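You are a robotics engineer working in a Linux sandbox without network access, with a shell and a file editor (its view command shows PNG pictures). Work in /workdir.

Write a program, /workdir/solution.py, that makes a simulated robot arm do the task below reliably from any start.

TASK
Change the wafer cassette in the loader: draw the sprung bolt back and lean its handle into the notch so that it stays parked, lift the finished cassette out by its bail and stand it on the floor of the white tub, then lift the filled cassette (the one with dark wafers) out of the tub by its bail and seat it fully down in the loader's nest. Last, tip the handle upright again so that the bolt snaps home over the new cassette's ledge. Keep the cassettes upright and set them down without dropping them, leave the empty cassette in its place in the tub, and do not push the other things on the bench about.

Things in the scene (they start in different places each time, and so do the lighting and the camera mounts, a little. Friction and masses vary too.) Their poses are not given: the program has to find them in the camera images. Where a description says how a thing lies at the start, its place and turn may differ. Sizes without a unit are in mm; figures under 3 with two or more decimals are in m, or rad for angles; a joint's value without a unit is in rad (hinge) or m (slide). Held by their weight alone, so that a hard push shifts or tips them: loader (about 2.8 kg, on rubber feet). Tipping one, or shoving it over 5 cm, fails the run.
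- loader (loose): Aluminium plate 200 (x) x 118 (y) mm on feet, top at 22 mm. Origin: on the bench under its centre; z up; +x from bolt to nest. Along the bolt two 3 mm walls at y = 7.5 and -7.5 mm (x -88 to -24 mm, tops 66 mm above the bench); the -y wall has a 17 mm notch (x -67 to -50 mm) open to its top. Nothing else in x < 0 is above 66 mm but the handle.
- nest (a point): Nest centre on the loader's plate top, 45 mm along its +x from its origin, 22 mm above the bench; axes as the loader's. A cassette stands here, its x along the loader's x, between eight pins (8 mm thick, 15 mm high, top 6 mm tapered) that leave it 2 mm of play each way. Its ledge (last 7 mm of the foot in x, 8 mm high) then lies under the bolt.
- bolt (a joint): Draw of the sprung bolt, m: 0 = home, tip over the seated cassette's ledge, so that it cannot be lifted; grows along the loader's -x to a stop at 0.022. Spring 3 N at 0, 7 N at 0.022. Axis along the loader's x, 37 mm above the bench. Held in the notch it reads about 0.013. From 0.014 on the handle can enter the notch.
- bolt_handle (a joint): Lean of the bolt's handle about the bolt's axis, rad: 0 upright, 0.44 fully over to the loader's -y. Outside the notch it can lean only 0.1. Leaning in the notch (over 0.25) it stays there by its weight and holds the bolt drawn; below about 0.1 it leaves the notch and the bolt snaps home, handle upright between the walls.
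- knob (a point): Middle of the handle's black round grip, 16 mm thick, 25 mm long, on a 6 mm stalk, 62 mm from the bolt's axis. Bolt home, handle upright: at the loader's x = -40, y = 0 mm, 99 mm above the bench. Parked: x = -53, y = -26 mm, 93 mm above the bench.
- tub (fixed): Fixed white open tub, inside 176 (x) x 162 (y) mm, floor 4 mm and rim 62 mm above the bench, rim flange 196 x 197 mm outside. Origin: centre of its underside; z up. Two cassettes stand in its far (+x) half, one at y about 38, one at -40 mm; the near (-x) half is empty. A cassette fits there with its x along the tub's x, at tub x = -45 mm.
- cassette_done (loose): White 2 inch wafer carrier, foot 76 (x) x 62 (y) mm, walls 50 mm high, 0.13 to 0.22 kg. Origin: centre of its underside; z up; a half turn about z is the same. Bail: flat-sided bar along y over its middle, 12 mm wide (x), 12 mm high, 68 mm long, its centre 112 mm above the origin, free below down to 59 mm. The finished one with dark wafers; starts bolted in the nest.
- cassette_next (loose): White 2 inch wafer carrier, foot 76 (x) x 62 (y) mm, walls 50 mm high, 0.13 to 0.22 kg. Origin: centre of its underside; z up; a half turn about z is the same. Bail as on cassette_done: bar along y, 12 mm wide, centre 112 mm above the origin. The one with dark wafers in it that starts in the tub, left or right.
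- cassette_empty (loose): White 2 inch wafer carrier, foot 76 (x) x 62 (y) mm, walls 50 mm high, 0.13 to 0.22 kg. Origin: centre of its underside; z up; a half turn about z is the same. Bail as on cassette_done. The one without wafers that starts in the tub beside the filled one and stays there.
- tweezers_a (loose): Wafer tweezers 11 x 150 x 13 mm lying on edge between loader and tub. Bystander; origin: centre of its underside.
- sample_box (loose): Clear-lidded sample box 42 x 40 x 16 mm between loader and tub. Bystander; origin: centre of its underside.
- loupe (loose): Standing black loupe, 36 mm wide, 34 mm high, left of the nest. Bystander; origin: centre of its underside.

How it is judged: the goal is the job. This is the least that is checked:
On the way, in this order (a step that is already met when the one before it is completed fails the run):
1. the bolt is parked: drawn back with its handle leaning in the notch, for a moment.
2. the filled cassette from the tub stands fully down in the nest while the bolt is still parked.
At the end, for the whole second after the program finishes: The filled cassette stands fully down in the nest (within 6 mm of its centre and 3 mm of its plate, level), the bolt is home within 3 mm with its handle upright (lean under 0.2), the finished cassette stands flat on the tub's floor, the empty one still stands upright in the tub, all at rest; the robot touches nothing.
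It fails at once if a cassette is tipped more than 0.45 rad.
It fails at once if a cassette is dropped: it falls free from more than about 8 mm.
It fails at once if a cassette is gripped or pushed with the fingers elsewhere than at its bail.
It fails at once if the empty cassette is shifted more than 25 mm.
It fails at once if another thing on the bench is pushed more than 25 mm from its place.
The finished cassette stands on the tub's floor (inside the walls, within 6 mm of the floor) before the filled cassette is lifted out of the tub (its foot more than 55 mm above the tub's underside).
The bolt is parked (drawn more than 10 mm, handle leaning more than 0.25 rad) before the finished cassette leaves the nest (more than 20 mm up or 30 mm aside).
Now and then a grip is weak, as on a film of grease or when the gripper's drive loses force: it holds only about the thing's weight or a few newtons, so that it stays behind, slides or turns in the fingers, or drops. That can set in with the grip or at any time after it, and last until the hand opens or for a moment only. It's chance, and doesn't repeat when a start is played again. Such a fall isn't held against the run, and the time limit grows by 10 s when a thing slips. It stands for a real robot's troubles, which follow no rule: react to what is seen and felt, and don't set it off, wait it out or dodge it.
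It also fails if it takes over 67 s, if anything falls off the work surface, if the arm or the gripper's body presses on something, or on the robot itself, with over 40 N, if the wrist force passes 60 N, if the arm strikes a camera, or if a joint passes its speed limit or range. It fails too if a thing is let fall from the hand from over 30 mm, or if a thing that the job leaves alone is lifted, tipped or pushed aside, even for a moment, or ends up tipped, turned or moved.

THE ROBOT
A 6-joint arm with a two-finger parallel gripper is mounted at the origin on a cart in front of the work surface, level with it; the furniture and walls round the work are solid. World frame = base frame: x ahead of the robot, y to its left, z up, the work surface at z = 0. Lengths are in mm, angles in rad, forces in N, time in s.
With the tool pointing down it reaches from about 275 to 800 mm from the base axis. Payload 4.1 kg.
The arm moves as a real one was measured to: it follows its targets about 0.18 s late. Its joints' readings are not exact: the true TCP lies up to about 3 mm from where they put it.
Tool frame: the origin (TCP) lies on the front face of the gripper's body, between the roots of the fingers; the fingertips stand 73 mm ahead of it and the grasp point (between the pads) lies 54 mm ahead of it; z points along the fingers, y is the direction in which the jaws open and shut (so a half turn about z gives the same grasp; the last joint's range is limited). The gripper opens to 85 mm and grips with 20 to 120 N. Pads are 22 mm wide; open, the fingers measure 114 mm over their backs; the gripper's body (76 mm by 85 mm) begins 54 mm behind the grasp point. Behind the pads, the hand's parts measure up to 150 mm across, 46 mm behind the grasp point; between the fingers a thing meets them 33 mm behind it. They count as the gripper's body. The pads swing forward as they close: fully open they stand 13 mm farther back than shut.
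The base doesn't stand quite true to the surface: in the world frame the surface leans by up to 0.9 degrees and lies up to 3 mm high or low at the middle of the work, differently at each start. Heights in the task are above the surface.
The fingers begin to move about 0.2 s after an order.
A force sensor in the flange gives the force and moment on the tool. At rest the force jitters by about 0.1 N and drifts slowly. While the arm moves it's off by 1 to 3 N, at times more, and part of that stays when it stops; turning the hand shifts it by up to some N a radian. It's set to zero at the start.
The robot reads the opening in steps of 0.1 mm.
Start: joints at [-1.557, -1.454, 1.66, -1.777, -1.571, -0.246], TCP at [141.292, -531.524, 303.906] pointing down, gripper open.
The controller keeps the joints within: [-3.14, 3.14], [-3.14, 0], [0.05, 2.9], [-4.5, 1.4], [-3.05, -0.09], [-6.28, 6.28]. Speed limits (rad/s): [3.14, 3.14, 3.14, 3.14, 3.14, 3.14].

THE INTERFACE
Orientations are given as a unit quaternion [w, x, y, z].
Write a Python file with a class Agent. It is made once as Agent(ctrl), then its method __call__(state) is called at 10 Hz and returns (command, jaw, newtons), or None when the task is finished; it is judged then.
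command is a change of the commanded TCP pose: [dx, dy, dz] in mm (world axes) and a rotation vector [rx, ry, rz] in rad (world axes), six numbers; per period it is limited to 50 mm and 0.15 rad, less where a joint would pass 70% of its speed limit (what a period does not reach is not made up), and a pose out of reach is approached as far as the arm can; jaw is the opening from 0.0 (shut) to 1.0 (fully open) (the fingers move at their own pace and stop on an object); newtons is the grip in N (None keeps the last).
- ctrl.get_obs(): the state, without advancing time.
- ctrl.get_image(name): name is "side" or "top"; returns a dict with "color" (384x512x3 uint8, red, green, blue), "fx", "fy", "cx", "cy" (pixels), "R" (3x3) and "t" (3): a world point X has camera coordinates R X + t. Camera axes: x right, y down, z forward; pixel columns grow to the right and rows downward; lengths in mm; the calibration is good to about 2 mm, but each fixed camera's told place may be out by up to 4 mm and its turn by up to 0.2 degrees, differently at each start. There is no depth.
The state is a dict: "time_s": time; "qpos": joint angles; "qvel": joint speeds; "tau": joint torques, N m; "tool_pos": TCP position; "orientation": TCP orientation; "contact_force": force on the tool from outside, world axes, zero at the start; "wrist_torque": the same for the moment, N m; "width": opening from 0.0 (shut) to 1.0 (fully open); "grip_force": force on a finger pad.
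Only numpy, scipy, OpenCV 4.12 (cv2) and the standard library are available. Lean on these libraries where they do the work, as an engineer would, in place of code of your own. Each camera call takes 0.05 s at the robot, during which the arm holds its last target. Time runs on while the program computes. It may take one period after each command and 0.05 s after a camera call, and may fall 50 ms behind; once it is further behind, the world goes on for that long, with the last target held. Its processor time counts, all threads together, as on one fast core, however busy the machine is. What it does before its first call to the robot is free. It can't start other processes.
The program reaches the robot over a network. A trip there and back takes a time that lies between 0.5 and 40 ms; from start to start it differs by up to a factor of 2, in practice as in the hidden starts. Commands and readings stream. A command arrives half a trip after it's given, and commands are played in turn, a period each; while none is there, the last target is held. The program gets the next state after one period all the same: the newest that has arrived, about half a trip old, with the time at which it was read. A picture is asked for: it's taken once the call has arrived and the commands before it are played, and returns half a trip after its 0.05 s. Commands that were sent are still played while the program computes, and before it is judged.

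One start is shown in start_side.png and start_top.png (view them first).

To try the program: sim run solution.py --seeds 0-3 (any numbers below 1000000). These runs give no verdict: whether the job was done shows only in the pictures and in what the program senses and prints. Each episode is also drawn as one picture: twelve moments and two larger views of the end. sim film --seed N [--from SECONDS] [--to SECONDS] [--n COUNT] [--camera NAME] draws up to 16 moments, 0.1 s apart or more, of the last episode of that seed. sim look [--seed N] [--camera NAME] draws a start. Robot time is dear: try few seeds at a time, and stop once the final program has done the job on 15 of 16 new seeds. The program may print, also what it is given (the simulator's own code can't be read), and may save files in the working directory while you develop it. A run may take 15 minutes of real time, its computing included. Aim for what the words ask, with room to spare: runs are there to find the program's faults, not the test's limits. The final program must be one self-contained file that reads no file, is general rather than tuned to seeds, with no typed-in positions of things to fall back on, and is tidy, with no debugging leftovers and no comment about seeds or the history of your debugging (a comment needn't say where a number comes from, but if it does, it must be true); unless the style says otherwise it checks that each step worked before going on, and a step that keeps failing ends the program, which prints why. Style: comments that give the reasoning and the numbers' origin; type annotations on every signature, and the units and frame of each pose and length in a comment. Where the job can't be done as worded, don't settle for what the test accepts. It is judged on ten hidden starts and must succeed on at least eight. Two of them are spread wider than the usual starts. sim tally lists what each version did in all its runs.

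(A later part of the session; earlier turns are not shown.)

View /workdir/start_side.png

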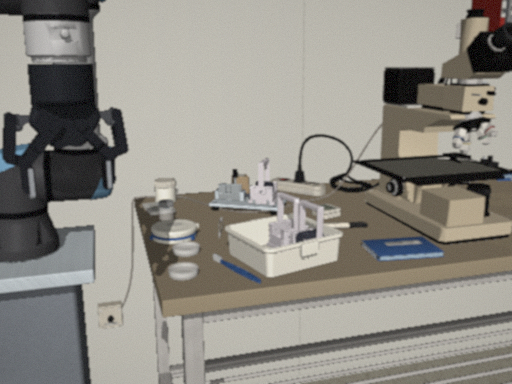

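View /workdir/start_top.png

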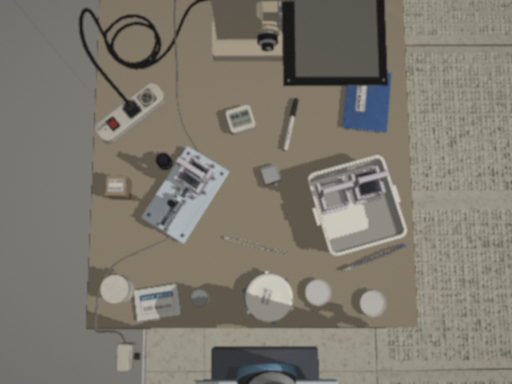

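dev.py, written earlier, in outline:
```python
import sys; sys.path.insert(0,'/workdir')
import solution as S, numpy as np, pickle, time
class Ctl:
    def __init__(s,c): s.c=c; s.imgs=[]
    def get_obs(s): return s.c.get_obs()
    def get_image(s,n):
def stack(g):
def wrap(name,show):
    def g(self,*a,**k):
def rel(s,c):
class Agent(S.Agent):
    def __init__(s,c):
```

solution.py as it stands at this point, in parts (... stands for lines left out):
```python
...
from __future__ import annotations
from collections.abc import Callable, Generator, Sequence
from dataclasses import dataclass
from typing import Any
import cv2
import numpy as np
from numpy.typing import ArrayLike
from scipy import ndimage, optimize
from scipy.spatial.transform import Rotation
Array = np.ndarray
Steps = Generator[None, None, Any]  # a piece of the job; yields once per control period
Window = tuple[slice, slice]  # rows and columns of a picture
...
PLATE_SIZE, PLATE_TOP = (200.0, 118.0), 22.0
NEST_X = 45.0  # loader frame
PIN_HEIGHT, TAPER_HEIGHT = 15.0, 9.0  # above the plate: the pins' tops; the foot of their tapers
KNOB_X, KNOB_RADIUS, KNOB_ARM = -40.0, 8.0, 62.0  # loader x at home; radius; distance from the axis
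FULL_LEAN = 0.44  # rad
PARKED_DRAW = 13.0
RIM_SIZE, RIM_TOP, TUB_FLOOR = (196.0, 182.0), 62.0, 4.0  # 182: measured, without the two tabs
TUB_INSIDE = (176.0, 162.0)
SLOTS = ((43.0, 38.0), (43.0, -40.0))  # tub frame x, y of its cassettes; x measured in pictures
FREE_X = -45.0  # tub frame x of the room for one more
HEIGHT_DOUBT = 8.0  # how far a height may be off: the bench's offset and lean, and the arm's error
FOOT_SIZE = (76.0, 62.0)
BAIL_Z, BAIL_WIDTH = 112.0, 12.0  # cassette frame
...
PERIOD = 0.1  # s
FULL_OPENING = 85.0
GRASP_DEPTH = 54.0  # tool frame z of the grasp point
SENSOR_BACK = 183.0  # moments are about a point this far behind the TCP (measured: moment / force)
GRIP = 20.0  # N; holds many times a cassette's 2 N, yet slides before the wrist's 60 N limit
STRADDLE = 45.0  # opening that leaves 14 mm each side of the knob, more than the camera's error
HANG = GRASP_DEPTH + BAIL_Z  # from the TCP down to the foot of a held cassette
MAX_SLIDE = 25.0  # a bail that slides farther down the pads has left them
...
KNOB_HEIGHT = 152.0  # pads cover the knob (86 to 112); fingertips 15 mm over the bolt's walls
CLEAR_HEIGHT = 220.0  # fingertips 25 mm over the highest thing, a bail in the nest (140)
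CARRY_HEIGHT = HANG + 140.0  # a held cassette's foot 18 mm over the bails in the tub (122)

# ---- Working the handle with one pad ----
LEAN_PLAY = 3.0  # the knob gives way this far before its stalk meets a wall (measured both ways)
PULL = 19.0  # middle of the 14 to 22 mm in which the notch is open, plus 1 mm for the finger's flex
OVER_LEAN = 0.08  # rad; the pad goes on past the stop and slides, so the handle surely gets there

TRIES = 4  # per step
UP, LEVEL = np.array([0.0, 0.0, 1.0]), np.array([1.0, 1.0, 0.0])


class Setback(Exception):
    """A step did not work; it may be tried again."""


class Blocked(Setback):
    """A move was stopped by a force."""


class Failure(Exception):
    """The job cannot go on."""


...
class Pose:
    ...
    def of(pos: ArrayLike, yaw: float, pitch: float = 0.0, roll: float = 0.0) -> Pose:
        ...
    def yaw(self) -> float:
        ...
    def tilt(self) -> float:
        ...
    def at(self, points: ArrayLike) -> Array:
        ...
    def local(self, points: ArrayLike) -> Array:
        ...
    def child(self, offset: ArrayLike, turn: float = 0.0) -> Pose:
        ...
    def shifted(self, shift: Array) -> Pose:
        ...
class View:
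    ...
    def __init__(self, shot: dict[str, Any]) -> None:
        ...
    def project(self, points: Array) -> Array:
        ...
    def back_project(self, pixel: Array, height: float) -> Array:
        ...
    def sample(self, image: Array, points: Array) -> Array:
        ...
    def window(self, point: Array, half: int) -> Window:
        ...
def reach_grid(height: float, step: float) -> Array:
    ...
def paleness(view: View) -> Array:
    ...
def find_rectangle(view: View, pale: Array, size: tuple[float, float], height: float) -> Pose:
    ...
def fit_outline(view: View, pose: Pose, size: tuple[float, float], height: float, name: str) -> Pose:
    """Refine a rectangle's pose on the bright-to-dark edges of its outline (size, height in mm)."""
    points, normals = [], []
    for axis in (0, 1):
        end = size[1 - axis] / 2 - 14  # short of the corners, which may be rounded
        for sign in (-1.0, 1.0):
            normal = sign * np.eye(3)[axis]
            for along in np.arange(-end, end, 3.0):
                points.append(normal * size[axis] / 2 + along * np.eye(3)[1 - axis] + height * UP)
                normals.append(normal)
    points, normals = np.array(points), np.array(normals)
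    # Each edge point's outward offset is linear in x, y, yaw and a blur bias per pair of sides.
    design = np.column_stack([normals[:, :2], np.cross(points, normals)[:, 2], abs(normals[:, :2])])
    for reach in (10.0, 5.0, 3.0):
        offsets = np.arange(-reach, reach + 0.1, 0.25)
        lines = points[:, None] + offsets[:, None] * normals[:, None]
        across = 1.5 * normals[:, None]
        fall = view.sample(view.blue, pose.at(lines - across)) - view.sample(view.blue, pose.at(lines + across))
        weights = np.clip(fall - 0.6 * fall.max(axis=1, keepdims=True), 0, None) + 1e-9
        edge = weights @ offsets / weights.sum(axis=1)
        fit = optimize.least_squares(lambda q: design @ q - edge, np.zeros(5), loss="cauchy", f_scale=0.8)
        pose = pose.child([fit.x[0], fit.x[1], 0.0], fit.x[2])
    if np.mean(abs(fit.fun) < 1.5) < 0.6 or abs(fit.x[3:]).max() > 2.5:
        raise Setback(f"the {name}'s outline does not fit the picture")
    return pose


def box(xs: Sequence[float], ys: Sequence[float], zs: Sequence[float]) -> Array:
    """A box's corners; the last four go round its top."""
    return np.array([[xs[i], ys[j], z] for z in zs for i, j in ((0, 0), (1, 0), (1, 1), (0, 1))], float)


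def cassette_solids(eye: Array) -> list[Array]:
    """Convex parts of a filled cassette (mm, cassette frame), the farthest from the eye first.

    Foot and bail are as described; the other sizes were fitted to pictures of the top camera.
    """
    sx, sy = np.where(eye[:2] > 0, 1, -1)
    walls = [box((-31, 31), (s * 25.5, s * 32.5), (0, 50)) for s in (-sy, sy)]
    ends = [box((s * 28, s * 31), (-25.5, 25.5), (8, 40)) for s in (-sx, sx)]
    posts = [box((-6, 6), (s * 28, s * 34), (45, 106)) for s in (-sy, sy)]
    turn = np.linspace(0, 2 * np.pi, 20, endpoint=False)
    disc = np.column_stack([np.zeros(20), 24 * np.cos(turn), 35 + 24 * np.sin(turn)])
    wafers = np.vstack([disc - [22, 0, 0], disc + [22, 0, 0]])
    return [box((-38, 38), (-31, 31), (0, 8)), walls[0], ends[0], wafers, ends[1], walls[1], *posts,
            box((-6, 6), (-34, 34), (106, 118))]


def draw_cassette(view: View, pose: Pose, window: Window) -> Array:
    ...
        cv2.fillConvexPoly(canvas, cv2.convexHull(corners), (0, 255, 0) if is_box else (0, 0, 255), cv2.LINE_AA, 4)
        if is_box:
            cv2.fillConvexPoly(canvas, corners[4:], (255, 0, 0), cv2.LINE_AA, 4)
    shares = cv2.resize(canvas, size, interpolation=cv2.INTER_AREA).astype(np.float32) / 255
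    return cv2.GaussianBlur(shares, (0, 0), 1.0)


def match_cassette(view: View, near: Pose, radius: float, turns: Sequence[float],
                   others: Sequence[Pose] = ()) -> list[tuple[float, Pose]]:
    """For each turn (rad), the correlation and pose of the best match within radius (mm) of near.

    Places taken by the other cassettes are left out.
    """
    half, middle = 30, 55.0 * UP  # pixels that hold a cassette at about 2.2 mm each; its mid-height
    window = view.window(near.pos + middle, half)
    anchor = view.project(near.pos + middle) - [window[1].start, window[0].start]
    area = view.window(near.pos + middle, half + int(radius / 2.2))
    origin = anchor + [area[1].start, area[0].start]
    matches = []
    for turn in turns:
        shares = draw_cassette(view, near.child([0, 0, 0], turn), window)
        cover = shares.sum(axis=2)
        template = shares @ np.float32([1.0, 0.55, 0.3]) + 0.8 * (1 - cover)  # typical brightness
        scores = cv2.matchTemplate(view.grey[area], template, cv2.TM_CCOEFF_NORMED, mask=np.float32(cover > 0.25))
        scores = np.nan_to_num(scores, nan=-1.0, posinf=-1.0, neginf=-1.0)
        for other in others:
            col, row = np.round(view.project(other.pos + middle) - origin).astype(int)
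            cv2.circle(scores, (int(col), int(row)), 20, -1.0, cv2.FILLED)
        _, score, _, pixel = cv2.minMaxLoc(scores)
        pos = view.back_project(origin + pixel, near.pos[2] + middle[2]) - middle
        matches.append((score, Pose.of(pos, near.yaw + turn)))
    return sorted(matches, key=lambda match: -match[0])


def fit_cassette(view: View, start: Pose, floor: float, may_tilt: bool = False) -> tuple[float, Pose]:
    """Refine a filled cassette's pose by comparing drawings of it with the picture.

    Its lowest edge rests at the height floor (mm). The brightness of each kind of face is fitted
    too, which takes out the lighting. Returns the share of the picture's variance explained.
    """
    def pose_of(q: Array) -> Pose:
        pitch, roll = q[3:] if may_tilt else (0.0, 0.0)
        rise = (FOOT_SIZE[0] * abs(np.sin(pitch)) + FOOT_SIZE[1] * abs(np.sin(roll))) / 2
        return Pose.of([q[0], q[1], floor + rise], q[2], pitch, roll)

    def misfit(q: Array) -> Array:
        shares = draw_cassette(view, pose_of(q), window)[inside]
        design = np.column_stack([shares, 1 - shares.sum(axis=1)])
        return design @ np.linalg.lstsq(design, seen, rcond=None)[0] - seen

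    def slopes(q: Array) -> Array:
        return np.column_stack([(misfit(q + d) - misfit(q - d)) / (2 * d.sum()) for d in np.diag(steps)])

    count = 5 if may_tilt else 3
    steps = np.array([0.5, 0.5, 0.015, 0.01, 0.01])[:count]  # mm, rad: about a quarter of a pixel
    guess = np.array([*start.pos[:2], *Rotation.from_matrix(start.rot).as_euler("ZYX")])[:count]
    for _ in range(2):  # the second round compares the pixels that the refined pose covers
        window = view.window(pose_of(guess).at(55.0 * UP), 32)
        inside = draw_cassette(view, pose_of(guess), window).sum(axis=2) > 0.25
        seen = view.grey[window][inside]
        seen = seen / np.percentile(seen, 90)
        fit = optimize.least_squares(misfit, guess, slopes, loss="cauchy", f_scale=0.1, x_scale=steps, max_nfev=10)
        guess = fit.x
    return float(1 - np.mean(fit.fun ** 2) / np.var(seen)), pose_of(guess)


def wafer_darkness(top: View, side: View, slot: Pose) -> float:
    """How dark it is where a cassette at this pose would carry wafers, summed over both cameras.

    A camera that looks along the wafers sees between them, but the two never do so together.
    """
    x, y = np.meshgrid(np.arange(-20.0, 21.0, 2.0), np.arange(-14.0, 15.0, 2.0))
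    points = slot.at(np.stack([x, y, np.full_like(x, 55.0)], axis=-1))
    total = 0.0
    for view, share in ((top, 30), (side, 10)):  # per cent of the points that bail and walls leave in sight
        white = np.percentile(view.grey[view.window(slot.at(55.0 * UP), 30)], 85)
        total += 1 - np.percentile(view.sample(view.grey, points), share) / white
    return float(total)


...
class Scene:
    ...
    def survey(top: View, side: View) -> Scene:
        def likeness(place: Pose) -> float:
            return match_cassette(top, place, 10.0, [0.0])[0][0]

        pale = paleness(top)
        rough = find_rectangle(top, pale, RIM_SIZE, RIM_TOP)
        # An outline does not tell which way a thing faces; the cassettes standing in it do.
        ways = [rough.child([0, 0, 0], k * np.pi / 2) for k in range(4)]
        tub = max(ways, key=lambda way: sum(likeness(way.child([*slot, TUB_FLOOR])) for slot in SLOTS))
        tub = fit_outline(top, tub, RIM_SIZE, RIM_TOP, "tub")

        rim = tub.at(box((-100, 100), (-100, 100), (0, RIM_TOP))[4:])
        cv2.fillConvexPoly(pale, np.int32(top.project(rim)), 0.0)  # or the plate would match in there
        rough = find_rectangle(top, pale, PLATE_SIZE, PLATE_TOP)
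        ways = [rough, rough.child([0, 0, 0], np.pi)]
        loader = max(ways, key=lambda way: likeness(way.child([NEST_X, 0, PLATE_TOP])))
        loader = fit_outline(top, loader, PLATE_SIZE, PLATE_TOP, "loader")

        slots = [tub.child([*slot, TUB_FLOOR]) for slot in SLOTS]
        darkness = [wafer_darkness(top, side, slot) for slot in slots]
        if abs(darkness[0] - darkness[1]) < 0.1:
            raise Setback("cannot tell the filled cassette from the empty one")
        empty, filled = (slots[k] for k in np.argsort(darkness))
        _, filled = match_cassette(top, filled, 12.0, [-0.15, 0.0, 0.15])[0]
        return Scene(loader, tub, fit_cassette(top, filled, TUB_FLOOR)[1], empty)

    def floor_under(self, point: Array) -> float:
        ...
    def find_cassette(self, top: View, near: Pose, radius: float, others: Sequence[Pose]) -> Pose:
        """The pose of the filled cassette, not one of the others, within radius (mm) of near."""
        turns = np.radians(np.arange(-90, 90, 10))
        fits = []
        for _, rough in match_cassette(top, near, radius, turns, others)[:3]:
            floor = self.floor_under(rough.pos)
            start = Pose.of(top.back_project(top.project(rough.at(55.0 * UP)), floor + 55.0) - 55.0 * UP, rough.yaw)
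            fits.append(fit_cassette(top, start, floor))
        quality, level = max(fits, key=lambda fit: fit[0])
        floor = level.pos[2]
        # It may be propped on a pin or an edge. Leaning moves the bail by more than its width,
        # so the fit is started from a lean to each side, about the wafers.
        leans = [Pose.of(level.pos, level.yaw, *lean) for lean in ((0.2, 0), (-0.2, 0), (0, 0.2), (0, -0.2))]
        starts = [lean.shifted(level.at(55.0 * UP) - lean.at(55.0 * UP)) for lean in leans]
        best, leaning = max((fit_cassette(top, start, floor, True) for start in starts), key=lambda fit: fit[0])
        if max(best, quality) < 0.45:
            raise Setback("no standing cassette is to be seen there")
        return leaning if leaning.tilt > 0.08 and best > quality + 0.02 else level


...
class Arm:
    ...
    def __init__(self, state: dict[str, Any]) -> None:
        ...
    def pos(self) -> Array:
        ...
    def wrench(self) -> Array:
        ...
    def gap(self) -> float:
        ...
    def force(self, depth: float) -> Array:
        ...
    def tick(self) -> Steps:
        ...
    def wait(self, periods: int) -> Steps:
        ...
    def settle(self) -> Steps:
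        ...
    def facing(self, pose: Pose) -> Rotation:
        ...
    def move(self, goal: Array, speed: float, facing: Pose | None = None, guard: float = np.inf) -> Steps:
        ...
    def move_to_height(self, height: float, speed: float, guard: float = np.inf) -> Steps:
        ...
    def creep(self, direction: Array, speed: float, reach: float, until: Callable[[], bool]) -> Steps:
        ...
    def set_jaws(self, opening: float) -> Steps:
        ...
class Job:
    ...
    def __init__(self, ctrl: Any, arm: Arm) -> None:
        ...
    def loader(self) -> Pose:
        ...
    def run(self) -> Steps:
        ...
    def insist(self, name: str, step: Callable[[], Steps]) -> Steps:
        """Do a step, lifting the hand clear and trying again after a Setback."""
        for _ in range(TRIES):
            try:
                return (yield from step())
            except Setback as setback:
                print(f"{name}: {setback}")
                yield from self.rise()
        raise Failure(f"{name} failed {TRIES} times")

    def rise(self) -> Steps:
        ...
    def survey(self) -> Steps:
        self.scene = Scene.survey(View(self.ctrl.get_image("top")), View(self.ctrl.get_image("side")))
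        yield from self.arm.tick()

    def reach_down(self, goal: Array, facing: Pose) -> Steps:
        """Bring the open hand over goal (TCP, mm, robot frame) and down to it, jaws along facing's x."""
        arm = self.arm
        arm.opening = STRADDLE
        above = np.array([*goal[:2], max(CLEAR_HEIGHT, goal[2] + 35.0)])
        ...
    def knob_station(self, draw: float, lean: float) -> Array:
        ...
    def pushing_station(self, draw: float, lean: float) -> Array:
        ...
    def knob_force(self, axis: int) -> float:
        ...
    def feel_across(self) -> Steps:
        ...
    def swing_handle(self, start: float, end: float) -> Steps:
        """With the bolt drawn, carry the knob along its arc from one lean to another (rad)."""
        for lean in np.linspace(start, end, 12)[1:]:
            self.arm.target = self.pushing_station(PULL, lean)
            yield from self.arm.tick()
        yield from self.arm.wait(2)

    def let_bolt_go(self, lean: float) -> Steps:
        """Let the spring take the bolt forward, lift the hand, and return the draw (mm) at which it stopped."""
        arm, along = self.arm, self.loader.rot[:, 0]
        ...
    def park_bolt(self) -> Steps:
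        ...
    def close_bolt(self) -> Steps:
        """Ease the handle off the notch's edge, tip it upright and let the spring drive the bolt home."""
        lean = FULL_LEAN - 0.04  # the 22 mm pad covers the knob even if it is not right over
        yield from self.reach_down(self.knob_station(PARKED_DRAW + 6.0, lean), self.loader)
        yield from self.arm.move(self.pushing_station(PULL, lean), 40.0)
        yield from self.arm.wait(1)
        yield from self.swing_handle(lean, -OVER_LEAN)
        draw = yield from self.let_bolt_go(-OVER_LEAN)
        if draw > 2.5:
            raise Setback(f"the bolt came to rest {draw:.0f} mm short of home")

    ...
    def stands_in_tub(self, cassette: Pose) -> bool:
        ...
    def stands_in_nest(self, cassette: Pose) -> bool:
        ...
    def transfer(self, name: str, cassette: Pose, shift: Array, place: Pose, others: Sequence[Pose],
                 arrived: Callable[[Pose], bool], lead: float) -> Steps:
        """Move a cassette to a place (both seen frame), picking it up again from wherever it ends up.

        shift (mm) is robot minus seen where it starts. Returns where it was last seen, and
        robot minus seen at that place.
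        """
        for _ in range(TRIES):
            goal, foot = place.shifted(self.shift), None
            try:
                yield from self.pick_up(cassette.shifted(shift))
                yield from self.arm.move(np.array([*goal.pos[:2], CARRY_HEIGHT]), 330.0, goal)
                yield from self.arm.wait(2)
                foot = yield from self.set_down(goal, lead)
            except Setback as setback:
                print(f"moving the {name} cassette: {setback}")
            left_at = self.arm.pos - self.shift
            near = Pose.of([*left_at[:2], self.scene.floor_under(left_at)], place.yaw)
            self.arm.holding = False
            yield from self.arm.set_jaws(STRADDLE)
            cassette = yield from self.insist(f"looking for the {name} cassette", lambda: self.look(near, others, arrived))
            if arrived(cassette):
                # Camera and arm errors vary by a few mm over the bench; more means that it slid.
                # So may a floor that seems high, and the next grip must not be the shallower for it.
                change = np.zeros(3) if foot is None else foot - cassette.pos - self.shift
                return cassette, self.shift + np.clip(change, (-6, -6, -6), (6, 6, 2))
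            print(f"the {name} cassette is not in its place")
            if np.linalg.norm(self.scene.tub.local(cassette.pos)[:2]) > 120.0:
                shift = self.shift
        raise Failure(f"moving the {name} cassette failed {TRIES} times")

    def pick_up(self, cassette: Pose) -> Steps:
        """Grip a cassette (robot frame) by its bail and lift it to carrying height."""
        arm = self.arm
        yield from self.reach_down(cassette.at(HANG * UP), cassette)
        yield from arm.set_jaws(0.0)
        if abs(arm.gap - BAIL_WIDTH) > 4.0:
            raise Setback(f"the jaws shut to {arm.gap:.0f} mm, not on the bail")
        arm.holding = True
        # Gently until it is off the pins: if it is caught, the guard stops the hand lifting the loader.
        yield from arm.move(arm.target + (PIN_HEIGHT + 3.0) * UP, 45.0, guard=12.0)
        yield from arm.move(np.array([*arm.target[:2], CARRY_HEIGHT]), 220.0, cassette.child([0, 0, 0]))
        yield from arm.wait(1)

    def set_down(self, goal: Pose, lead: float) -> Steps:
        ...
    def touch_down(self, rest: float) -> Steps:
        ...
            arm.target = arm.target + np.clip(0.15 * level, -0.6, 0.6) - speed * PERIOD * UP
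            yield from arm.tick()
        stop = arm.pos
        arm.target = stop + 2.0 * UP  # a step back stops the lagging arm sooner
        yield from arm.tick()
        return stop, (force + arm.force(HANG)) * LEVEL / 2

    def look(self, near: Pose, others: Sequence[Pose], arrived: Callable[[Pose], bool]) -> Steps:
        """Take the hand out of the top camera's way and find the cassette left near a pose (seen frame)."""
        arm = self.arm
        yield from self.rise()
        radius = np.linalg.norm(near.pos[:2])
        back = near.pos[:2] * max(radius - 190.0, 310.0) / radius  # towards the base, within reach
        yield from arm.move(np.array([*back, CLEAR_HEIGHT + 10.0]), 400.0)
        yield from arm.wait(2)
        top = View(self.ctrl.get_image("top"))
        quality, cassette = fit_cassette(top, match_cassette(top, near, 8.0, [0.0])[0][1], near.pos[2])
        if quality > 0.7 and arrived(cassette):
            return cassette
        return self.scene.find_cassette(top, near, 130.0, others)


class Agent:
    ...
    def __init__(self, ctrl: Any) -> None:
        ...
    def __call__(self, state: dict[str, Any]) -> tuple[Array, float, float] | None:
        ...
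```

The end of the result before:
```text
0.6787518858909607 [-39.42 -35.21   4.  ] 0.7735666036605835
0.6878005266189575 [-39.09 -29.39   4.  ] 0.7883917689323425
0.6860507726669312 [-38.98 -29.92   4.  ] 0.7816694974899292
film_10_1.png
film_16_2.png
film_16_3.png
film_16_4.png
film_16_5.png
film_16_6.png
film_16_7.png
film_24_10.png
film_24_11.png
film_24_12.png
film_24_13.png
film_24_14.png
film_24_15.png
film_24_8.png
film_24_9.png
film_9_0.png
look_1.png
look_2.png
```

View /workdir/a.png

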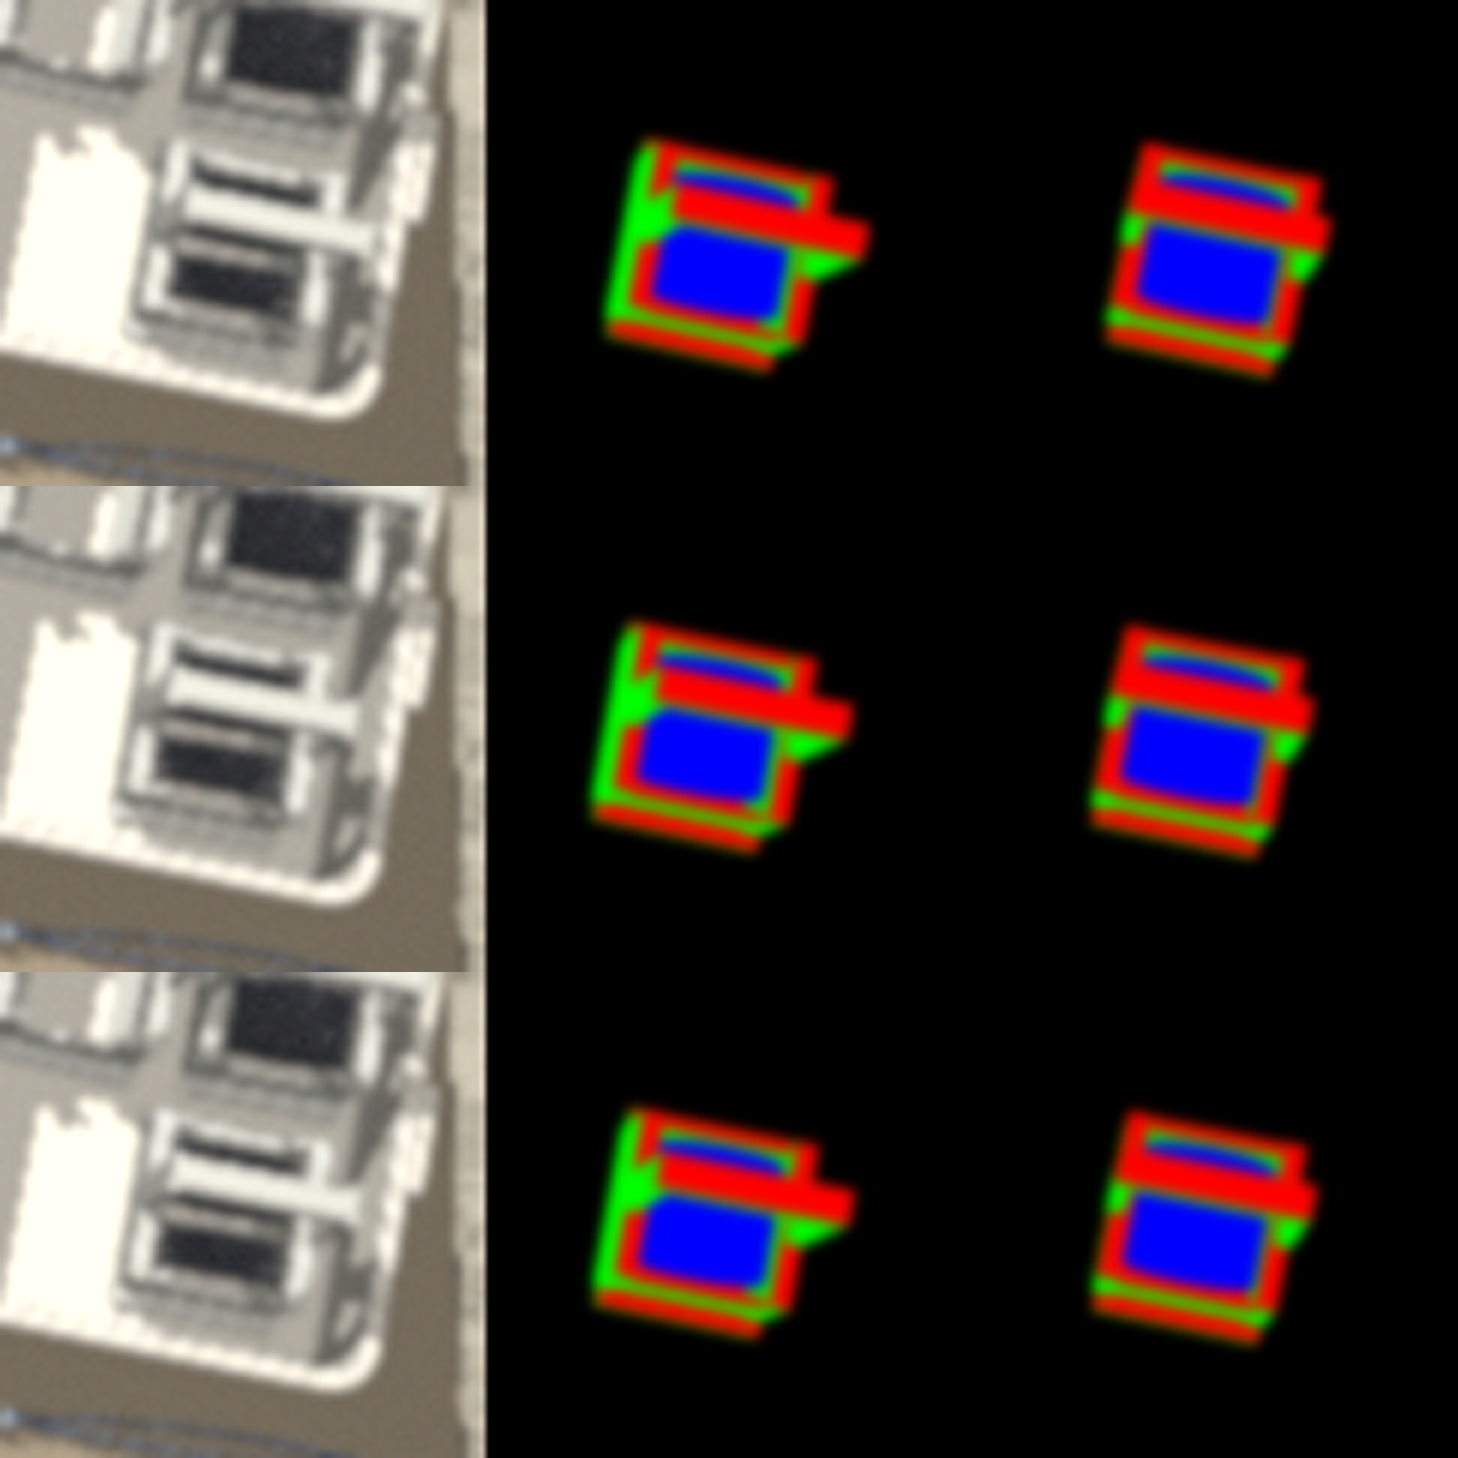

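```bash
cd /workdir; python3 - <<'E'
s=open('solution.py').read()
a=s.index('def cassette_solids('); b=s.index('def match_cassette(')
s=s[:a]+'''# Kinds of face on a cassette. Light and shadow differ between them, so each has its own brightness.
SIDE, FOOT_TOP, END_TOP, WALL_TOP, BAIL_TOP, WAFERS, MID_WAFERS = range(7)
USUAL_BRIGHTNESS = np.float32([0.55, 0.9, 0.9, 1.0, 1.0, 0.3, 0.4, 0.8])  # last: the background


def cassette_faces(eye: Array) -> list[tuple[Array, int]]:
    """Convex parts of a filled cassette (mm, cassette frame) and their kinds, farthest from the eye first.

    Foot and bail are as described; the other sizes were fitted to pictures of the top camera.
    """
    def block(xs: Sequence[float], ys: Sequence[float], zs: Sequence[float], top: int) -> list[tuple[Array, int]]:
        corners = box(xs, ys, zs)
        return [(corners, SIDE), (corners[4:], top)]

    def wafers(start: float, end: float, kind: int) -> list[tuple[Array, int]]:
        return [(np.vstack([disc + [start, 0, 0], disc + [end, 0, 0]]), kind)]

    sx, sy = np.where(eye[:2] > 0, 1, -1)
    turn = np.linspace(0, 2 * np.pi, 20, endpoint=False)
    disc = np.column_stack([np.zeros(20), 24 * np.cos(turn), 35 + 24 * np.sin(turn)])
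    walls = [block((-31, 31), (s * 25.5, s * 32.5), (0, 50), WALL_TOP) for s in (-sy, sy)]
    ends = [block((s * 28, s * 31), (-25.5, 25.5), (8, 40), END_TOP) for s in (-sx, sx)]
    posts = [(box((-6, 6), (s * 28, s * 34), (45, 106)), SIDE) for s in (-1, 1)]
    # The finished cassette has a gap in the middle of its stack.
    stack = wafers(-22 * sx, -3 * sx, WAFERS) + wafers(-3, 3, MID_WAFERS) + wafers(3 * sx, 22 * sx, WAFERS)
    return (block((-38, 38), (-31, 31), (0, 8), FOOT_TOP) + walls[0] + ends[0] + stack + ends[1] + walls[1]
            + posts + block((-6, 6), (-34, 34), (106, 118), BAIL_TOP))


def draw_cassette(view: View, pose: Pose, window: Window) -> Array:
    """The share that each kind of face, and last the background, has of each pixel in the window."""
    fine = 4  # drawn this much finer, then blurred like the camera's picture
    rows, cols = window
    size = (cols.stop - cols.start, rows.stop - rows.start)
    layers = np.zeros((2, size[1] * fine, size[0] * fine, 4), np.uint8)  # OpenCV draws 4 channels at most
    for points, kind in cassette_faces(pose.local(view.eye)):
        pixels = (view.project(pose.at(points)) - [cols.start, rows.start] + 0.5) * fine - 0.5
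        outline = cv2.convexHull(np.round(pixels * 16).astype(np.int32))  # fixed point, 4 bits
        for layer, colour in zip(layers, 255 * np.eye(8)[kind].reshape(2, 4)):
            cv2.fillConvexPoly(layer, outline, colour.tolist(), cv2.LINE_AA, 4)
    small = [cv2.resize(layer, size, interpolation=cv2.INTER_AREA) / np.float32(255) for layer in layers]
    shares = np.dstack([cv2.GaussianBlur(layer, (0, 0), 1.0) for layer in small])
    shares[..., -1] = 1 - shares.sum(axis=2)
    return shares


def covered(shares: Array) -> Array:
    """The pixels of a drawing that the cassette has a part in."""
    return shares[..., -1] < 0.75


def mismatch(view: View, pose: Pose, window: Window, pixels: Array) -> Array:
    """Drawing minus picture on those pixels of the window, in units of the picture's white.

    The brightness of each kind of face is fitted, which takes out the lighting.
    """
    seen = view.grey[window][pixels]
    seen = seen / np.percentile(seen, 90)
    shares = draw_cassette(view, pose, window)[pixels]
    return shares @ np.linalg.lstsq(shares, seen, rcond=None)[0] - seen


def unexplained(view: View, poses: Sequence[Pose]) -> Array:
    """For rival poses of one cassette, the share of the variance that each leaves, on the same pixels."""
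    window = view.window(poses[0].at(MIDDLE), 36)
    pixels = np.any([covered(draw_cassette(view, pose, window)) for pose in poses], axis=0)
    seen = view.grey[window][pixels]
    spread = np.var(seen / np.percentile(seen, 90))
    return np.array([np.mean(mismatch(view, pose, window, pixels) ** 2) for pose in poses]) / spread


'''+s[b:]
a=s.index('def fit_cassette('); b=s.index('def wafer_darkness(')
s=s[:a]+'''def fit_cassette(view: View, start: Pose, floor: float, may_tilt: bool = False) -> Pose:
    """Refine the pose of a filled cassette whose lowest edge rests at the height floor (mm)."""
    def pose_of(q: Array) -> Pose:
        pitch, roll = q[3:] if may_tilt else (0.0, 0.0)
        rise = (FOOT_SIZE[0] * abs(np.sin(pitch)) + FOOT_SIZE[1] * abs(np.sin(roll))) / 2
        return Pose.of([q[0], q[1], floor + rise], q[2], pitch, roll)

    def misfit(q: Array) -> Array:
        return mismatch(view, pose_of(q), window, pixels)

    def slopes(q: Array) -> Array:
        return np.column_stack([(misfit(q + d) - misfit(q - d)) / (2 * d.sum()) for d in np.diag(steps)])

    count = 5 if may_tilt else 3
    steps = np.array([0.5, 0.5, 0.015, 0.01, 0.01])[:count]  # mm, rad: about a quarter of a pixel
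    guess = np.array([*start.pos[:2], *Rotation.from_matrix(start.rot).as_euler("ZYX")])[:count]
    for _ in range(2):  # the second round compares the pixels that the refined pose covers
        window = view.window(pose_of(guess).at(MIDDLE), 30)
        pixels = covered(draw_cassette(view, pose_of(guess), window))
        guess = optimize.least_squares(misfit, guess, slopes, loss="cauchy", f_scale=0.1, x_scale=steps, max_nfev=7).x
    return pose_of(guess)


'''+s[b:]
def rep(x,y,n=1):
    global s
    assert s.count(x)==n,(x,s.count(x))
    s=s.replace(x,y)
rep("    half, middle = 30, 55.0 * UP  # pixels that hold a cassette at about 2.2 mm each; its mid-height\n","    half = 30  # pixels that hold a cassette, at about 2.2 mm each\n")
a=s.index('def match_cassette('); b=s.index('def fit_cassette(')
s=s[:a]+s[a:b].replace('middle','MIDDLE')+s[b:]
rep('''        cover = shares.sum(axis=2)
        template = shares @ np.float32([1.0, 0.55, 0.3]) + 0.8 * (1 - cover)  # typical brightness
        scores = cv2.matchTemplate(view.grey[area], template, cv2.TM_CCOEFF_NORMED, mask=np.float32(cover > 0.25))
''','''        scores = cv2.matchTemplate(view.grey[area], shares @ USUAL_BRIGHTNESS, cv2.TM_CCOEFF_NORMED,
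                                   mask=np.float32(covered(shares)))
''')
s=s.replace('at(55.0 * UP)','at(MIDDLE)')
rep("np.array([1.0, 1.0, 0.0])\n","np.array([1.0, 1.0, 0.0])\nMIDDLE = 55.0 * UP  # cassette frame: the top of the wafers, the part that shows best\n")
rep("fit_cassette(top, filled, TUB_FLOOR)[1]","fit_cassette(top, filled, TUB_FLOOR)")
open('solution.py','w').write(s)
E
cat > t3.py <<'E'
from solution import *; import pickle,sys,glob,time
cv2.setNumThreads(1)
np.set_printoptions(precision=2,suppress=True,linewidth=200)
for f in sorted(glob.glob('logs/r*.pkl')):
  d=pickle.load(open(f,'rb'));I=[i for n,i in d['imgs']]
  s=Scene.survey(View(I[0]),View(I[1]))
  nest=s.loader.child([45,0,22]);spot=s.tub.child([-42,.85*s.tub.local(s.filled.pos)[1],4])
  for i in I[2:]:
    top=View(i);t=time.time()
    sc,c,P=max([(*match_cassette(top,n,8,[0])[0],n) for n in(nest,spot)][::-1 if i is I[-1] else 1][:1] if i is I[-1] and 0 else [(*match_cassette(top,n,8,[0])[0],n) for n in ((nest,) if i is I[-1] and len(I)<6 else (nest,spot))],key=lambda x:x[0])
    level=fit_cassette(top,c,P.pos[2]);t1=time.time()-t
    leans = [Pose.of(level.pos, level.yaw, *lean) for lean in ((0.2, 0), (-0.2, 0), (0, 0.2), (0, -0.2))]
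    starts = [lean.shifted(level.at(MIDDLE) - lean.at(MIDDLE)) for lean in leans]
    T=[fit_cassette(top,x,P.pos[2],True) for x in starts]
    u=unexplained(top,[level]+T);k=np.argmin(u[1:])
    print(f[5:-4],P is nest,round(sc,2),P.local(level.pos)[:2],unexplained(top,[level]),u,'ratio',round(u[1+k]/u[0],2),'tilt',round(T[k].tilt,2),round(t1,2),round(time.time()-t,2))
E
python3 t3.py
```

```text
r498_126 False 0.84 [ 2.86 -0.67] [0.24] [0.38 0.47 0.6  0.36 0.36] ratio 0.96 tilt 0.11 0.09 0.88
r498_126 False 0.83 [3.26 5.08] [0.23] [0.26 0.23 0.71 0.23 0.23] ratio 0.86 tilt 0.11 0.08 0.68
r498_126 False 0.82 [3.3  4.47] [0.23] [0.26 0.23 0.72 0.23 0.23] ratio 0.88 tilt 0.11 0.1 0.76
r498_126 False 0.83 [3.33 5.01] [0.23] [0.26 0.23 0.71 0.23 0.23] ratio 0.88 tilt 0.11 0.08 0.68
r500_245 False 0.88 [ 1.8  -1.51] [0.17] [0.17 0.16 0.56 0.16 0.16] ratio 0.95 tilt 0.04 0.08 0.74
r500_245 True 0.94 [ 0.92 -0.14] [0.07] [0.07 0.07 0.53 0.07 0.07] ratio 0.99 tilt 0.01 0.09 0.83
r503_214 False 0.89 [-3.6  -2.28] [0.18] [0.26 0.44 0.55 0.24 0.28] ratio 0.94 tilt 0.04 0.11 0.68
r503_214 True 0.72 [0.28 0.78] [0.18] [0.18 0.18 0.18 0.18 0.18] ratio 0.95 tilt 0.01 0.09 0.84
r505_218 False 0.86 [-0.51  0.68] [0.13] [0.19 0.16 0.16 0.16 0.16] ratio 0.82 tilt 0.03 0.07 0.79
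r505_218 True 0.95 [0.18 0.79] [0.06] [0.08 0.08 0.52 0.09 0.08] ratio 0.96 tilt 0.02 0.08 0.82
r514_198 False 0.9 [-1.5  -1.43] [0.12] [0.12 0.12 0.12 0.12 0.12] ratio 0.97 tilt 0.01 0.06 0.73
r514_198 True 0.86 [ 0.65 -0.17] [0.19] [0.21 0.16 0.44 0.17 0.16] ratio 0.77 tilt 0.05 0.1 0.71
r517_207 False 0.84 [-2.37 -2.82] [0.15] [0.28 0.47 0.52 0.27 0.27] ratio 0.95 tilt 0.03 0.09 0.7
r517_207 True 0.93 [-1.89  0.19] [0.08] [0.09 0.08 0.5  0.08 0.08] ratio 0.8 tilt 0.03 0.07 0.97
r527_142 False 0.89 [-2.19 -1.86] [0.13] [0.13 0.1  0.1  0.1  0.18] ratio 0.8 tilt 0.02 0.07 0.79
r527_142 True 0.92 [-1.49 -0.12] [0.09] [0.1  0.08 0.52 0.14 0.08] ratio 0.78 tilt 0.03 0.09 0.69
r533_134 False 0.88 [ 1.16 -1.24] [0.17] [0.17 0.17 0.17 0.17 0.17] ratio 0.98 tilt 0.02 0.09 0.7
r533_134 True 0.94 [1.11 0.24] [0.06] [0.07 0.07 0.58 0.07 0.07] ratio 0.99 tilt 0.01 0.09 0.73
r535_175 False 0.9 [ 2.09 -1.72] [0.12] [0.22 0.21 0.55 0.21 0.21] ratio 0.92 tilt 0.02 0.09 0.81
r535_175 True 0.91 [-0.8   0.32] [0.14] [0.17 0.21 0.55 0.15 0.15] ratio 0.9 tilt 0.02 0.08 0.71
r538_205 False 0.85 [-1.88 -0.83] [0.19] [0.19 0.18 0.18 0.18 0.29] ratio 0.99 tilt 0.02 0.08 0.68
r538_205 True 0.96 [-0.46  0.1 ] [0.06] [0.06 0.05 0.05 0.05 0.05] ratio 0.86 tilt 0.01 0.06 0.76
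r545_150 True 0.92 [-0.09 -0.12] [0.11] [0.12 0.11 0.11 0.11 0.11] ratio 0.93 tilt 0.01 0.08 0.74
r545_150 False 0.87 [-1.47 -3.74] [0.19] [0.27 0.52 0.66 0.26 0.26] ratio 0.95 tilt 0.03 0.09 0.69
r545_150 True 0.93 [2.71 1.61] [0.06] [0.07 0.06 0.59 0.06 0.06] ratio 0.95 tilt 0.01 0.06 0.77
r552_193 False 0.76 [-6.31 -1.99] [0.21] [0.29 0.66 0.25 0.25 0.62] ratio 0.87 tilt 0.02 0.11 0.74
r552_193 True 0.96 [-0.02 -0.3 ] [0.05] [0.08 0.07 0.48 0.07 0.07] ratio 0.93 tilt 0.02 0.06 0.69
r565_127 False 0.89 [-4.35 -2.7 ] [0.18] [0.29 0.43 0.53 0.28 0.27] ratio 0.93 tilt 0.32 0.08 0.68
r565_127 True 0.93 [-1.49 -2.21] [0.08] [0.12 0.1  0.54 0.11 0.1 ] ratio 0.89 tilt 0.06 0.09 0.75
r567_177 False 0.88 [ 1.39 -1.73] [0.12] [0.14 0.12 0.63 0.11 0.12] ratio 0.81 tilt 0.05 0.11 0.78
r567_177 True 0.93 [0.16 0.36] [0.08] [0.1  0.08 0.55 0.08 0.08] ratio 0.83 tilt 0.03 0.11 0.95
r578_142 False 0.87 [-1.18 -1.16] [0.17] [0.21 0.23 0.19 0.19 0.32] ratio 0.89 tilt 0.09 0.07 0.75
r578_142 True 0.94 [1.22 0.49] [0.07] [0.1  0.09 0.46 0.09 0.09] ratio 0.92 tilt 0.02 0.09 0.84
```

```bash
cd /workdir; python3 - <<'E'
s=open('solution.py').read()
def rep(x,y,n=1):
    global s
    assert s.count(x)==n,(x,s.count(x))
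    s=s.replace(x,y)
def between(a,b,new):
    global s
    i=s.index(a);j=s.index(b,i);s=s[:i]+new+s[j:]
between('        turns = np.radians(np.arange(-90, 90, 10))','\n\n# =====','''        fits = []
        for _, rough in match_cassette(top, near, radius, np.radians(np.arange(-90, 90, 10)), others)[:3]:
            floor = self.floor_under(rough.pos)
            middle = top.back_project(top.project(rough.at(MIDDLE)), floor + MIDDLE[2])
            fits.append(fit_cassette(top, Pose.of(middle - MIDDLE, rough.yaw), floor))
        level = min(fits, key=lambda fit: unexplained(top, [fit])[0])
        # It may be propped on a pin or an edge. Leaning moves the bail by more than its width,
        # so the fit is started from a lean to each side, about the wafers.
        leans = [Pose.of(level.pos, level.yaw, *lean) for lean in ((0.2, 0), (-0.2, 0), (0, 0.2), (0, -0.2))]
        starts = [lean.shifted(level.at(MIDDLE) - lean.at(MIDDLE)) for lean in leans]
        rivals = [fit_cassette(top, start, level.pos[2], may_tilt=True) for start in starts]
        leaning = min(rivals, key=lambda fit: unexplained(top, [fit])[0])
        # Shadows alone let a leaning fit leave as little as 0.77 of a level cassette's misfit.
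        as_level, as_leaning = unexplained(top, [level, leaning])
        best = leaning if leaning.tilt > 0.07 and as_leaning < 0.7 * as_level else level
        if unexplained(top, [best])[0] > MAX_UNEXPLAINED:
            raise Setback("no standing cassette is to be seen there")
        return best
''')
rep("TRIES = 4  # per step\n","MAX_UNEXPLAINED = 0.4  # of a picture's variance; a right fit of a cassette leaves 0.05 to 0.25\nTRIES = 4  # per step\n")
rep("a blur bias per pair of sides.","a bias from the blur.")
rep("abs(normals[:, :2])])","np.ones(len(points))])")
rep("np.zeros(5), loss","np.zeros(4), loss")
rep("abs(fit.x[3:]).max() > 2.5","abs(fit.x[3]) > 2.5")
rep('''            yield from self.arm.tick()
        yield from self.arm.wait(2)

    def let_bolt_go''','''            yield from self.arm.tick()
            if abs(self.knob_force(1)) > 12.0:  # more than friction can give
                self.arm.target = self.pushing_station(PULL, lean + 0.2 * np.sign(start - end))
                raise Setback("the handle is in the finger's way")
        yield from self.arm.wait(2)

    def let_bolt_go''')
rep('''        if draw > 2.5:
            raise Setback(f"the bolt came to rest {draw:.0f} mm short of home")
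''','''        if draw > PARKED_DRAW - 4.0:
            raise Setback("the handle stayed in the notch")
        if draw > 3.0:
            raise Failure(f"something stops the bolt {draw:.0f} mm short of home")
''')
rep('''        for _ in range(TRIES):
            goal, foot = place.shifted(self.shift), None''','''        arm, goal = self.arm, place.shifted(self.shift)
        for _ in range(TRIES):
            foot = None''')
between("                yield from self.arm.move(np.array([*goal.pos[:2], CARRY_HEIGHT])","            if arrived(cassette):",'''                yield from arm.move(np.array([*goal.pos[:2], CARRY_HEIGHT]), 400.0, goal)
                yield from arm.wait(2)
                foot = yield from self.set_down(goal, lead)
            except Setback as setback:
                print(f"moving the {name} cassette: {setback}")
            left_at = arm.pos - self.shift
            near = Pose.of([*left_at[:2], self.scene.floor_under(left_at)], place.yaw)
            # Borne at a height that only the floor can explain, it is known to stand level.
            felt_level = foot is not None and abs(foot[2] - goal.pos[2]) < HEIGHT_DOUBT
            arm.holding = False
            yield from arm.set_jaws(STRADDLE)
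            cassette = yield from self.insist(
                f"looking for the {name} cassette", lambda: self.look(near, others, felt_level))
''')
between("        # Gently until it is off the pins","        yield from arm.move(np.array([*arm.target[:2], CARRY_HEIGHT])",'''        lift = PIN_HEIGHT + 3.0
        try:  # gently at first: a cassette that is caught, or not firmly held, is put back
            yield from arm.move(arm.target + lift * UP, 45.0, guard=12.0)
            if arm.state["grip_force"] < 0.75 * GRIP:  # it reads over GRIP if firm, about half if sliding
                raise Blocked("the grip is giving way")
        except Blocked:
            yield from self.set_down(cassette, lift)
            raise
''')
rep('"""A move was stopped by a force."""','"""A move was broken off because of what was felt."""')
rep("others: Sequence[Pose], arrived: Callable[[Pose], bool]) -> Steps:\n        \"\"\"Take","others: Sequence[Pose], felt_level: bool) -> Steps:\n        \"\"\"Take")
between("        quality, cassette = fit_cassette(top, match","        return self.scene.find_cassette",'''        if felt_level:
            cassette = fit_cassette(top, match_cassette(top, near, 8.0, [0.0])[0][1], near.pos[2])
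            if unexplained(top, [cassette])[0] < MAX_UNEXPLAINED:
                return cassette
''')
open('solution.py','w').write(s)
E
cat > fault.py <<'E'
import sys; sys.path.insert(0,'/workdir')
import dev, solution as S, numpy as np, json
# fault chosen per start from a table keyed on the loader's position
TABLE=json.load(open('/workdir/faults.json'))
orig=S.Job.set_down
class Agent(dev.Agent):
    def __init__(s,c):
        super().__init__(c); s.n=0; s.f=None; s.t=0; s.grips=0; s.was=False; s.force=0
        me=s
        def run(self,goal,lead):
            f=me.f
            if f and f[0] in('off','misseat') and lead==S.PIN_HEIGHT+4 and not me.n:
                me.n=1; g=goal.child([f[1],f[2],0],f[3] if len(f)>3 else 0)
                yield from self.arm.move(np.r_[g.pos[:2],self.arm.target[2]],100,g)
                if f[0]=='misseat':
                    yield from self.arm.move_to_height(goal.pos[2]+S.HANG+19,170); yield from self.arm.settle()
                    stop,_=yield from self.touch_down(goal.pos[2]+S.HANG); self.arm.target=stop
                    print('misseat at',goal.local(stop-S.HANG*S.UP)); return stop-S.HANG*S.UP
            return (yield from orig(self,goal,lead))
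        S.Job.set_down=run
    def __call__(s,st):
        r=super().__call__(st)
        if r is None: return r
        if s.f is None:
            p=s.job.scene.loader.pos; s.f=TABLE.get(f"{p[0]:.0f}_{p[1]:.0f}",['none']); print('FAULT',s.f)
        if s.arm.holding and not s.was: s.grips+=1; s.t=st['time_s']
        s.was=s.arm.holding
        if s.f[0]=='drop' and not s.n and s.grips==s.f[1] and st['time_s']-s.t>s.f[2]:
            s.n=1; s.force=2; print('drop',st['time_s'],st['tool_pos'])
        if s.force: s.force-=1; return r[0],.3,r[2]
        return r
E
cat > faults.json <<'E'
{"505_218":["misseat",0,8],"565_127":["misseat",-8,0],"527_142":["off",0,-7],"538_205":["drop",1,2.1],"552_193":["drop",2,3.5],"500_245":["off",6,6]}
E
mkdir -p logs_ok; cp logs/r*.pkl logs_ok/; sim run fault.py --seeds 1-3 | grep -v let_bolt;  sim run fault.py --seeds 5 | grep -v let_bolt; sim run fault.py --seeds 7-8 | grep -v let_bolt
```

```text
seed 1: ran (43.05 s, 1.12 s of it while the program computed)
  peaks (forces smoothed over 0.04 s; joint_speed as a share of its limit): {'wrist_N': 8.75, 'joint_speed': 0.53}
  printed:
    FAULT ['misseat', 0, 8]
     14.3 park_bolt ('shift', array([ 2.6, -6.8,  0. ]), 'yaws', 0.63, -0.05)
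     22.5 set_down [0.  0.  1.6]
     24.5 look (array([-39.8,  34.3,   4. ]), -0.0, 0.0)
     24.5 transfer ('shift diff', array([-1.5, -0.6,  1.6]))
    misseat at [-0.   8.  16.2]
     34.4 look (array([46.4, -1. , 22. ]), -0.2, 0.0)
     34.4 transfer ('shift diff', array([-6.,  6.,  2.]))
    the cassette is changed
    log 505_218 dips []
seed 2: ran (55.44 s, 4.42 s of it while the program computed)
  peaks (forces smoothed over 0.04 s; joint_speed as a share of its limit): {'wrist_N': 10.29, 'joint_speed': 0.42}
  printed:
    FAULT ['misseat', -8, 0]
     14.2 park_bolt ('shift', array([-7.3, -4.9,  0. ]), 'yaws', 0.03, -0.04)
     23.2 set_down [ 0.1 -0.1 -4.4]
     25.3 look (array([-42.9, -37.5,   4. ]), 0.3, 0.0)
     25.3 transfer ('shift diff', array([ 2.7,  2.7, -4.4]))
    misseat at [-7.9 -0.  18.6]
     35.1 look (array([42.4, 79.1,  0. ]), -4.4, 0.0)
    the filled cassette is not in its place
    moving the filled cassette: the jaws shut to 0 mm, not on the bail
     41.2 look (array([41.8, 80.1,  0. ]), 1.5, 0.0)
    the filled cassette is not in its place
    moving the filled cassette: the jaws shut to 0 mm, not on the bail
     47.2 look (array([41.6, 79.5,  0. ]), -2.6, 0.0)
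    the filled cassette is not in its place
    moving the filled cassette: the jaws shut to 0 mm, not on the bail
     53.0 look (array([41.5, 79.7,  0. ]), -1.9, 0.0)
    the filled cassette is not in its place
    stopping: moving the filled cassette failed 4 times
    log 565_127 dips []
seed 3: ran (43.39 s, 0.15 s of it while the program computed)
  peaks (forces smoothed over 0.04 s; joint_speed as a share of its limit): {'wrist_N': 12.67, 'joint_speed': 0.42}
  printed:
    FAULT ['off', 0, -7]
     13.3 park_bolt ('shift', array([-3.2, -0.2,  0. ]), 'yaws', 0.12, -0.2)
     21.6 set_down [-0.  -0.  -1.9]
     23.6 look (array([-41.7,  31.5,   4. ]), 0.5, 0.0)
     23.6 transfer ('shift diff', array([ 0.6,  1.7, -1.9]))
     33.9 set_down [-1.4 -2.3 -1.1]
     35.9 look (array([41.9, -1.9, 22. ]), -1.4, 0.0)
     35.9 transfer ('shift diff', array([ 1.7, -0.2, -1.1]))
    the cassette is changed
    log 527_142 dips []
seed 1 drawn, picture: /workdir/pics/film_27_1.png
seed 2 drawn, picture: /workdir/pics/film_27_2.png
seed 3 drawn, picture: /workdir/pics/film_27_3.png
3 run
seed 5: ran (51.37 s, 1.0 s of it while the program computed)
  peaks (forces smoothed over 0.04 s; joint_speed as a share of its limit): {'wrist_N': 22.69, 'joint_speed': 0.52}
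  printed:
    FAULT ['drop', 1, 2.1]
     13.7 park_bolt ('shift', array([-0.3, -3. ,  0. ]), 'yaws', 0.61, 0.1)
    drop 17.9833 [576.5 228.2 202.4]
     18.7 set_down [ 1.8 -0.6  8.4]
    moving the finished cassette: the grip is giving way
     20.6 look (array([46.6, -1. , 22. ]), -0.5, 0.0)
    the finished cassette is not in its place
     30.5 set_down [ 0.2 -0.1 -4.5]
     32.6 look (array([-42.2,  33.2,   4. ]), 0.1, 0.0)
     32.6 transfer ('shift diff', array([ 0.1, -0. , -4.5]))
     41.8 set_down [-0.   0.  -0.4]
     43.8 look (array([44.4,  0.5, 22. ]), -0.8, 0.0)
     43.8 transfer ('shift diff', array([ 0.7, -0.1, -0.4]))
    the cassette is changed
    log 538_205 dips [(16.0, 16, 189), (16.1, 15, 191), (16.2, 13, 194), (16.3, 12, 198), (16.4, 15, 202), (16.5, 15, 204), (16.6, 15, 205), (16.7, 15, 206), (16.8, 15, 206), (16.9, 16, 205), (17.0, 16, 204), (17.1, 17, 203), (17.2, 18, 202), (17.3, 19, 201), (17.4, 16, 200), (17.5, 15, 201), (17.6, 15, 202), (17.7, 15, 203), (17.8, 15, 203), (17.9, 15, 203), (18.0, 15, 202), (18.1, 16, 201), (18.2, 16, 200), (18.3, 0, 199), (18.4, 0, 198), (18.5, 0, 197)]
seed 5 drawn, picture: /workdir/pics/film_28_5.png
1 run
seed 7: ran (47.88 s, 1.06 s of it while the program computed)
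  peaks (forces smoothed over 0.04 s; joint_speed as a share of its limit): {'wrist_N': 54.13, 'joint_speed': 0.44}
  printed:
    FAULT ['drop', 2, 3.5]
     14.3 park_bolt ('shift', array([-5.5, -4.6,  0. ]), 'yaws', -0.38, 0.19)
     23.3 set_down [-0.  -0.1 -5.3]
     25.4 look (array([-45.7,  30.4,   4. ]), -0.6, 0.0)
     25.4 transfer ('shift diff', array([ 3.2,  2.6, -5.3]))
    drop 31.7083 [588.6 171.9 274.4]
     37.6 set_down [ 3.2  1.2 22.9]
     39.4 look (array([46.7,  0.9, 22. ]), -0.7, 0.0)
     39.4 transfer ('shift diff', array([ 1.6, -0.3,  2. ]))
    the cassette is changed
    log 552_193 dips [(32.0, 0, 230), (32.1, 0, 218), (32.2, 0, 211), (33.3, 20, 211), (33.4, 19, 212), (33.5, 19, 212), (33.6, 19, 212), (33.7, 19, 212), (33.8, 20, 212), (33.9, 21, 211), (34.4, 21, 211), (34.5, 19, 212), (34.6, 19, 212), (34.7, 19, 212), (34.8, 19, 212), (34.9, 19, 212), (35.0, 21, 211), (35.5, 21, 211), (35.6, 19, 212), (35.7, 19, 212), (35.8, 19, 212), (35.9, 19, 212), (36.0, 19, 212), (36.1, 21, 211), (36.6, 21, 212), (36.7, 19, 212), (36.8, 19, 212), (36.9, 19, 212), (37.0, 19, 212), (37.1, 19, 212), (37.2, 20, 211)]
seed 8: ran (44.43 s, 0.22 s of it while the program computed)
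  peaks (forces smoothed over 0.04 s; joint_speed as a share of its limit): {'wrist_N': 8.68, 'joint_speed': 0.57}
  printed:
    FAULT ['off', 6, 6]
     13.7 park_bolt ('shift', array([ 0.4, -2.3,  0. ]), 'yaws', 0.4, -0.08)
     21.8 set_down [0.  0.  0.9]
     23.8 look (array([-40.2,  30.1,   4. ]), -0.7, 0.0)
     23.8 transfer ('shift diff', array([-1.6,  1.6,  0.9]))
     34.9 set_down [1.8 1.9 0.3]
     36.9 look (array([47.3,  1.3, 22. ]), -1.3, 0.0)
     36.9 transfer ('shift diff', array([-0.6,  0.3,  0.3]))
    the cassette is changed
    log 500_245 dips []
seed 7 drawn, picture: /workdir/pics/film_30_7.png
seed 8 drawn, picture: /workdir/pics/film_30_8.png
2 run
```

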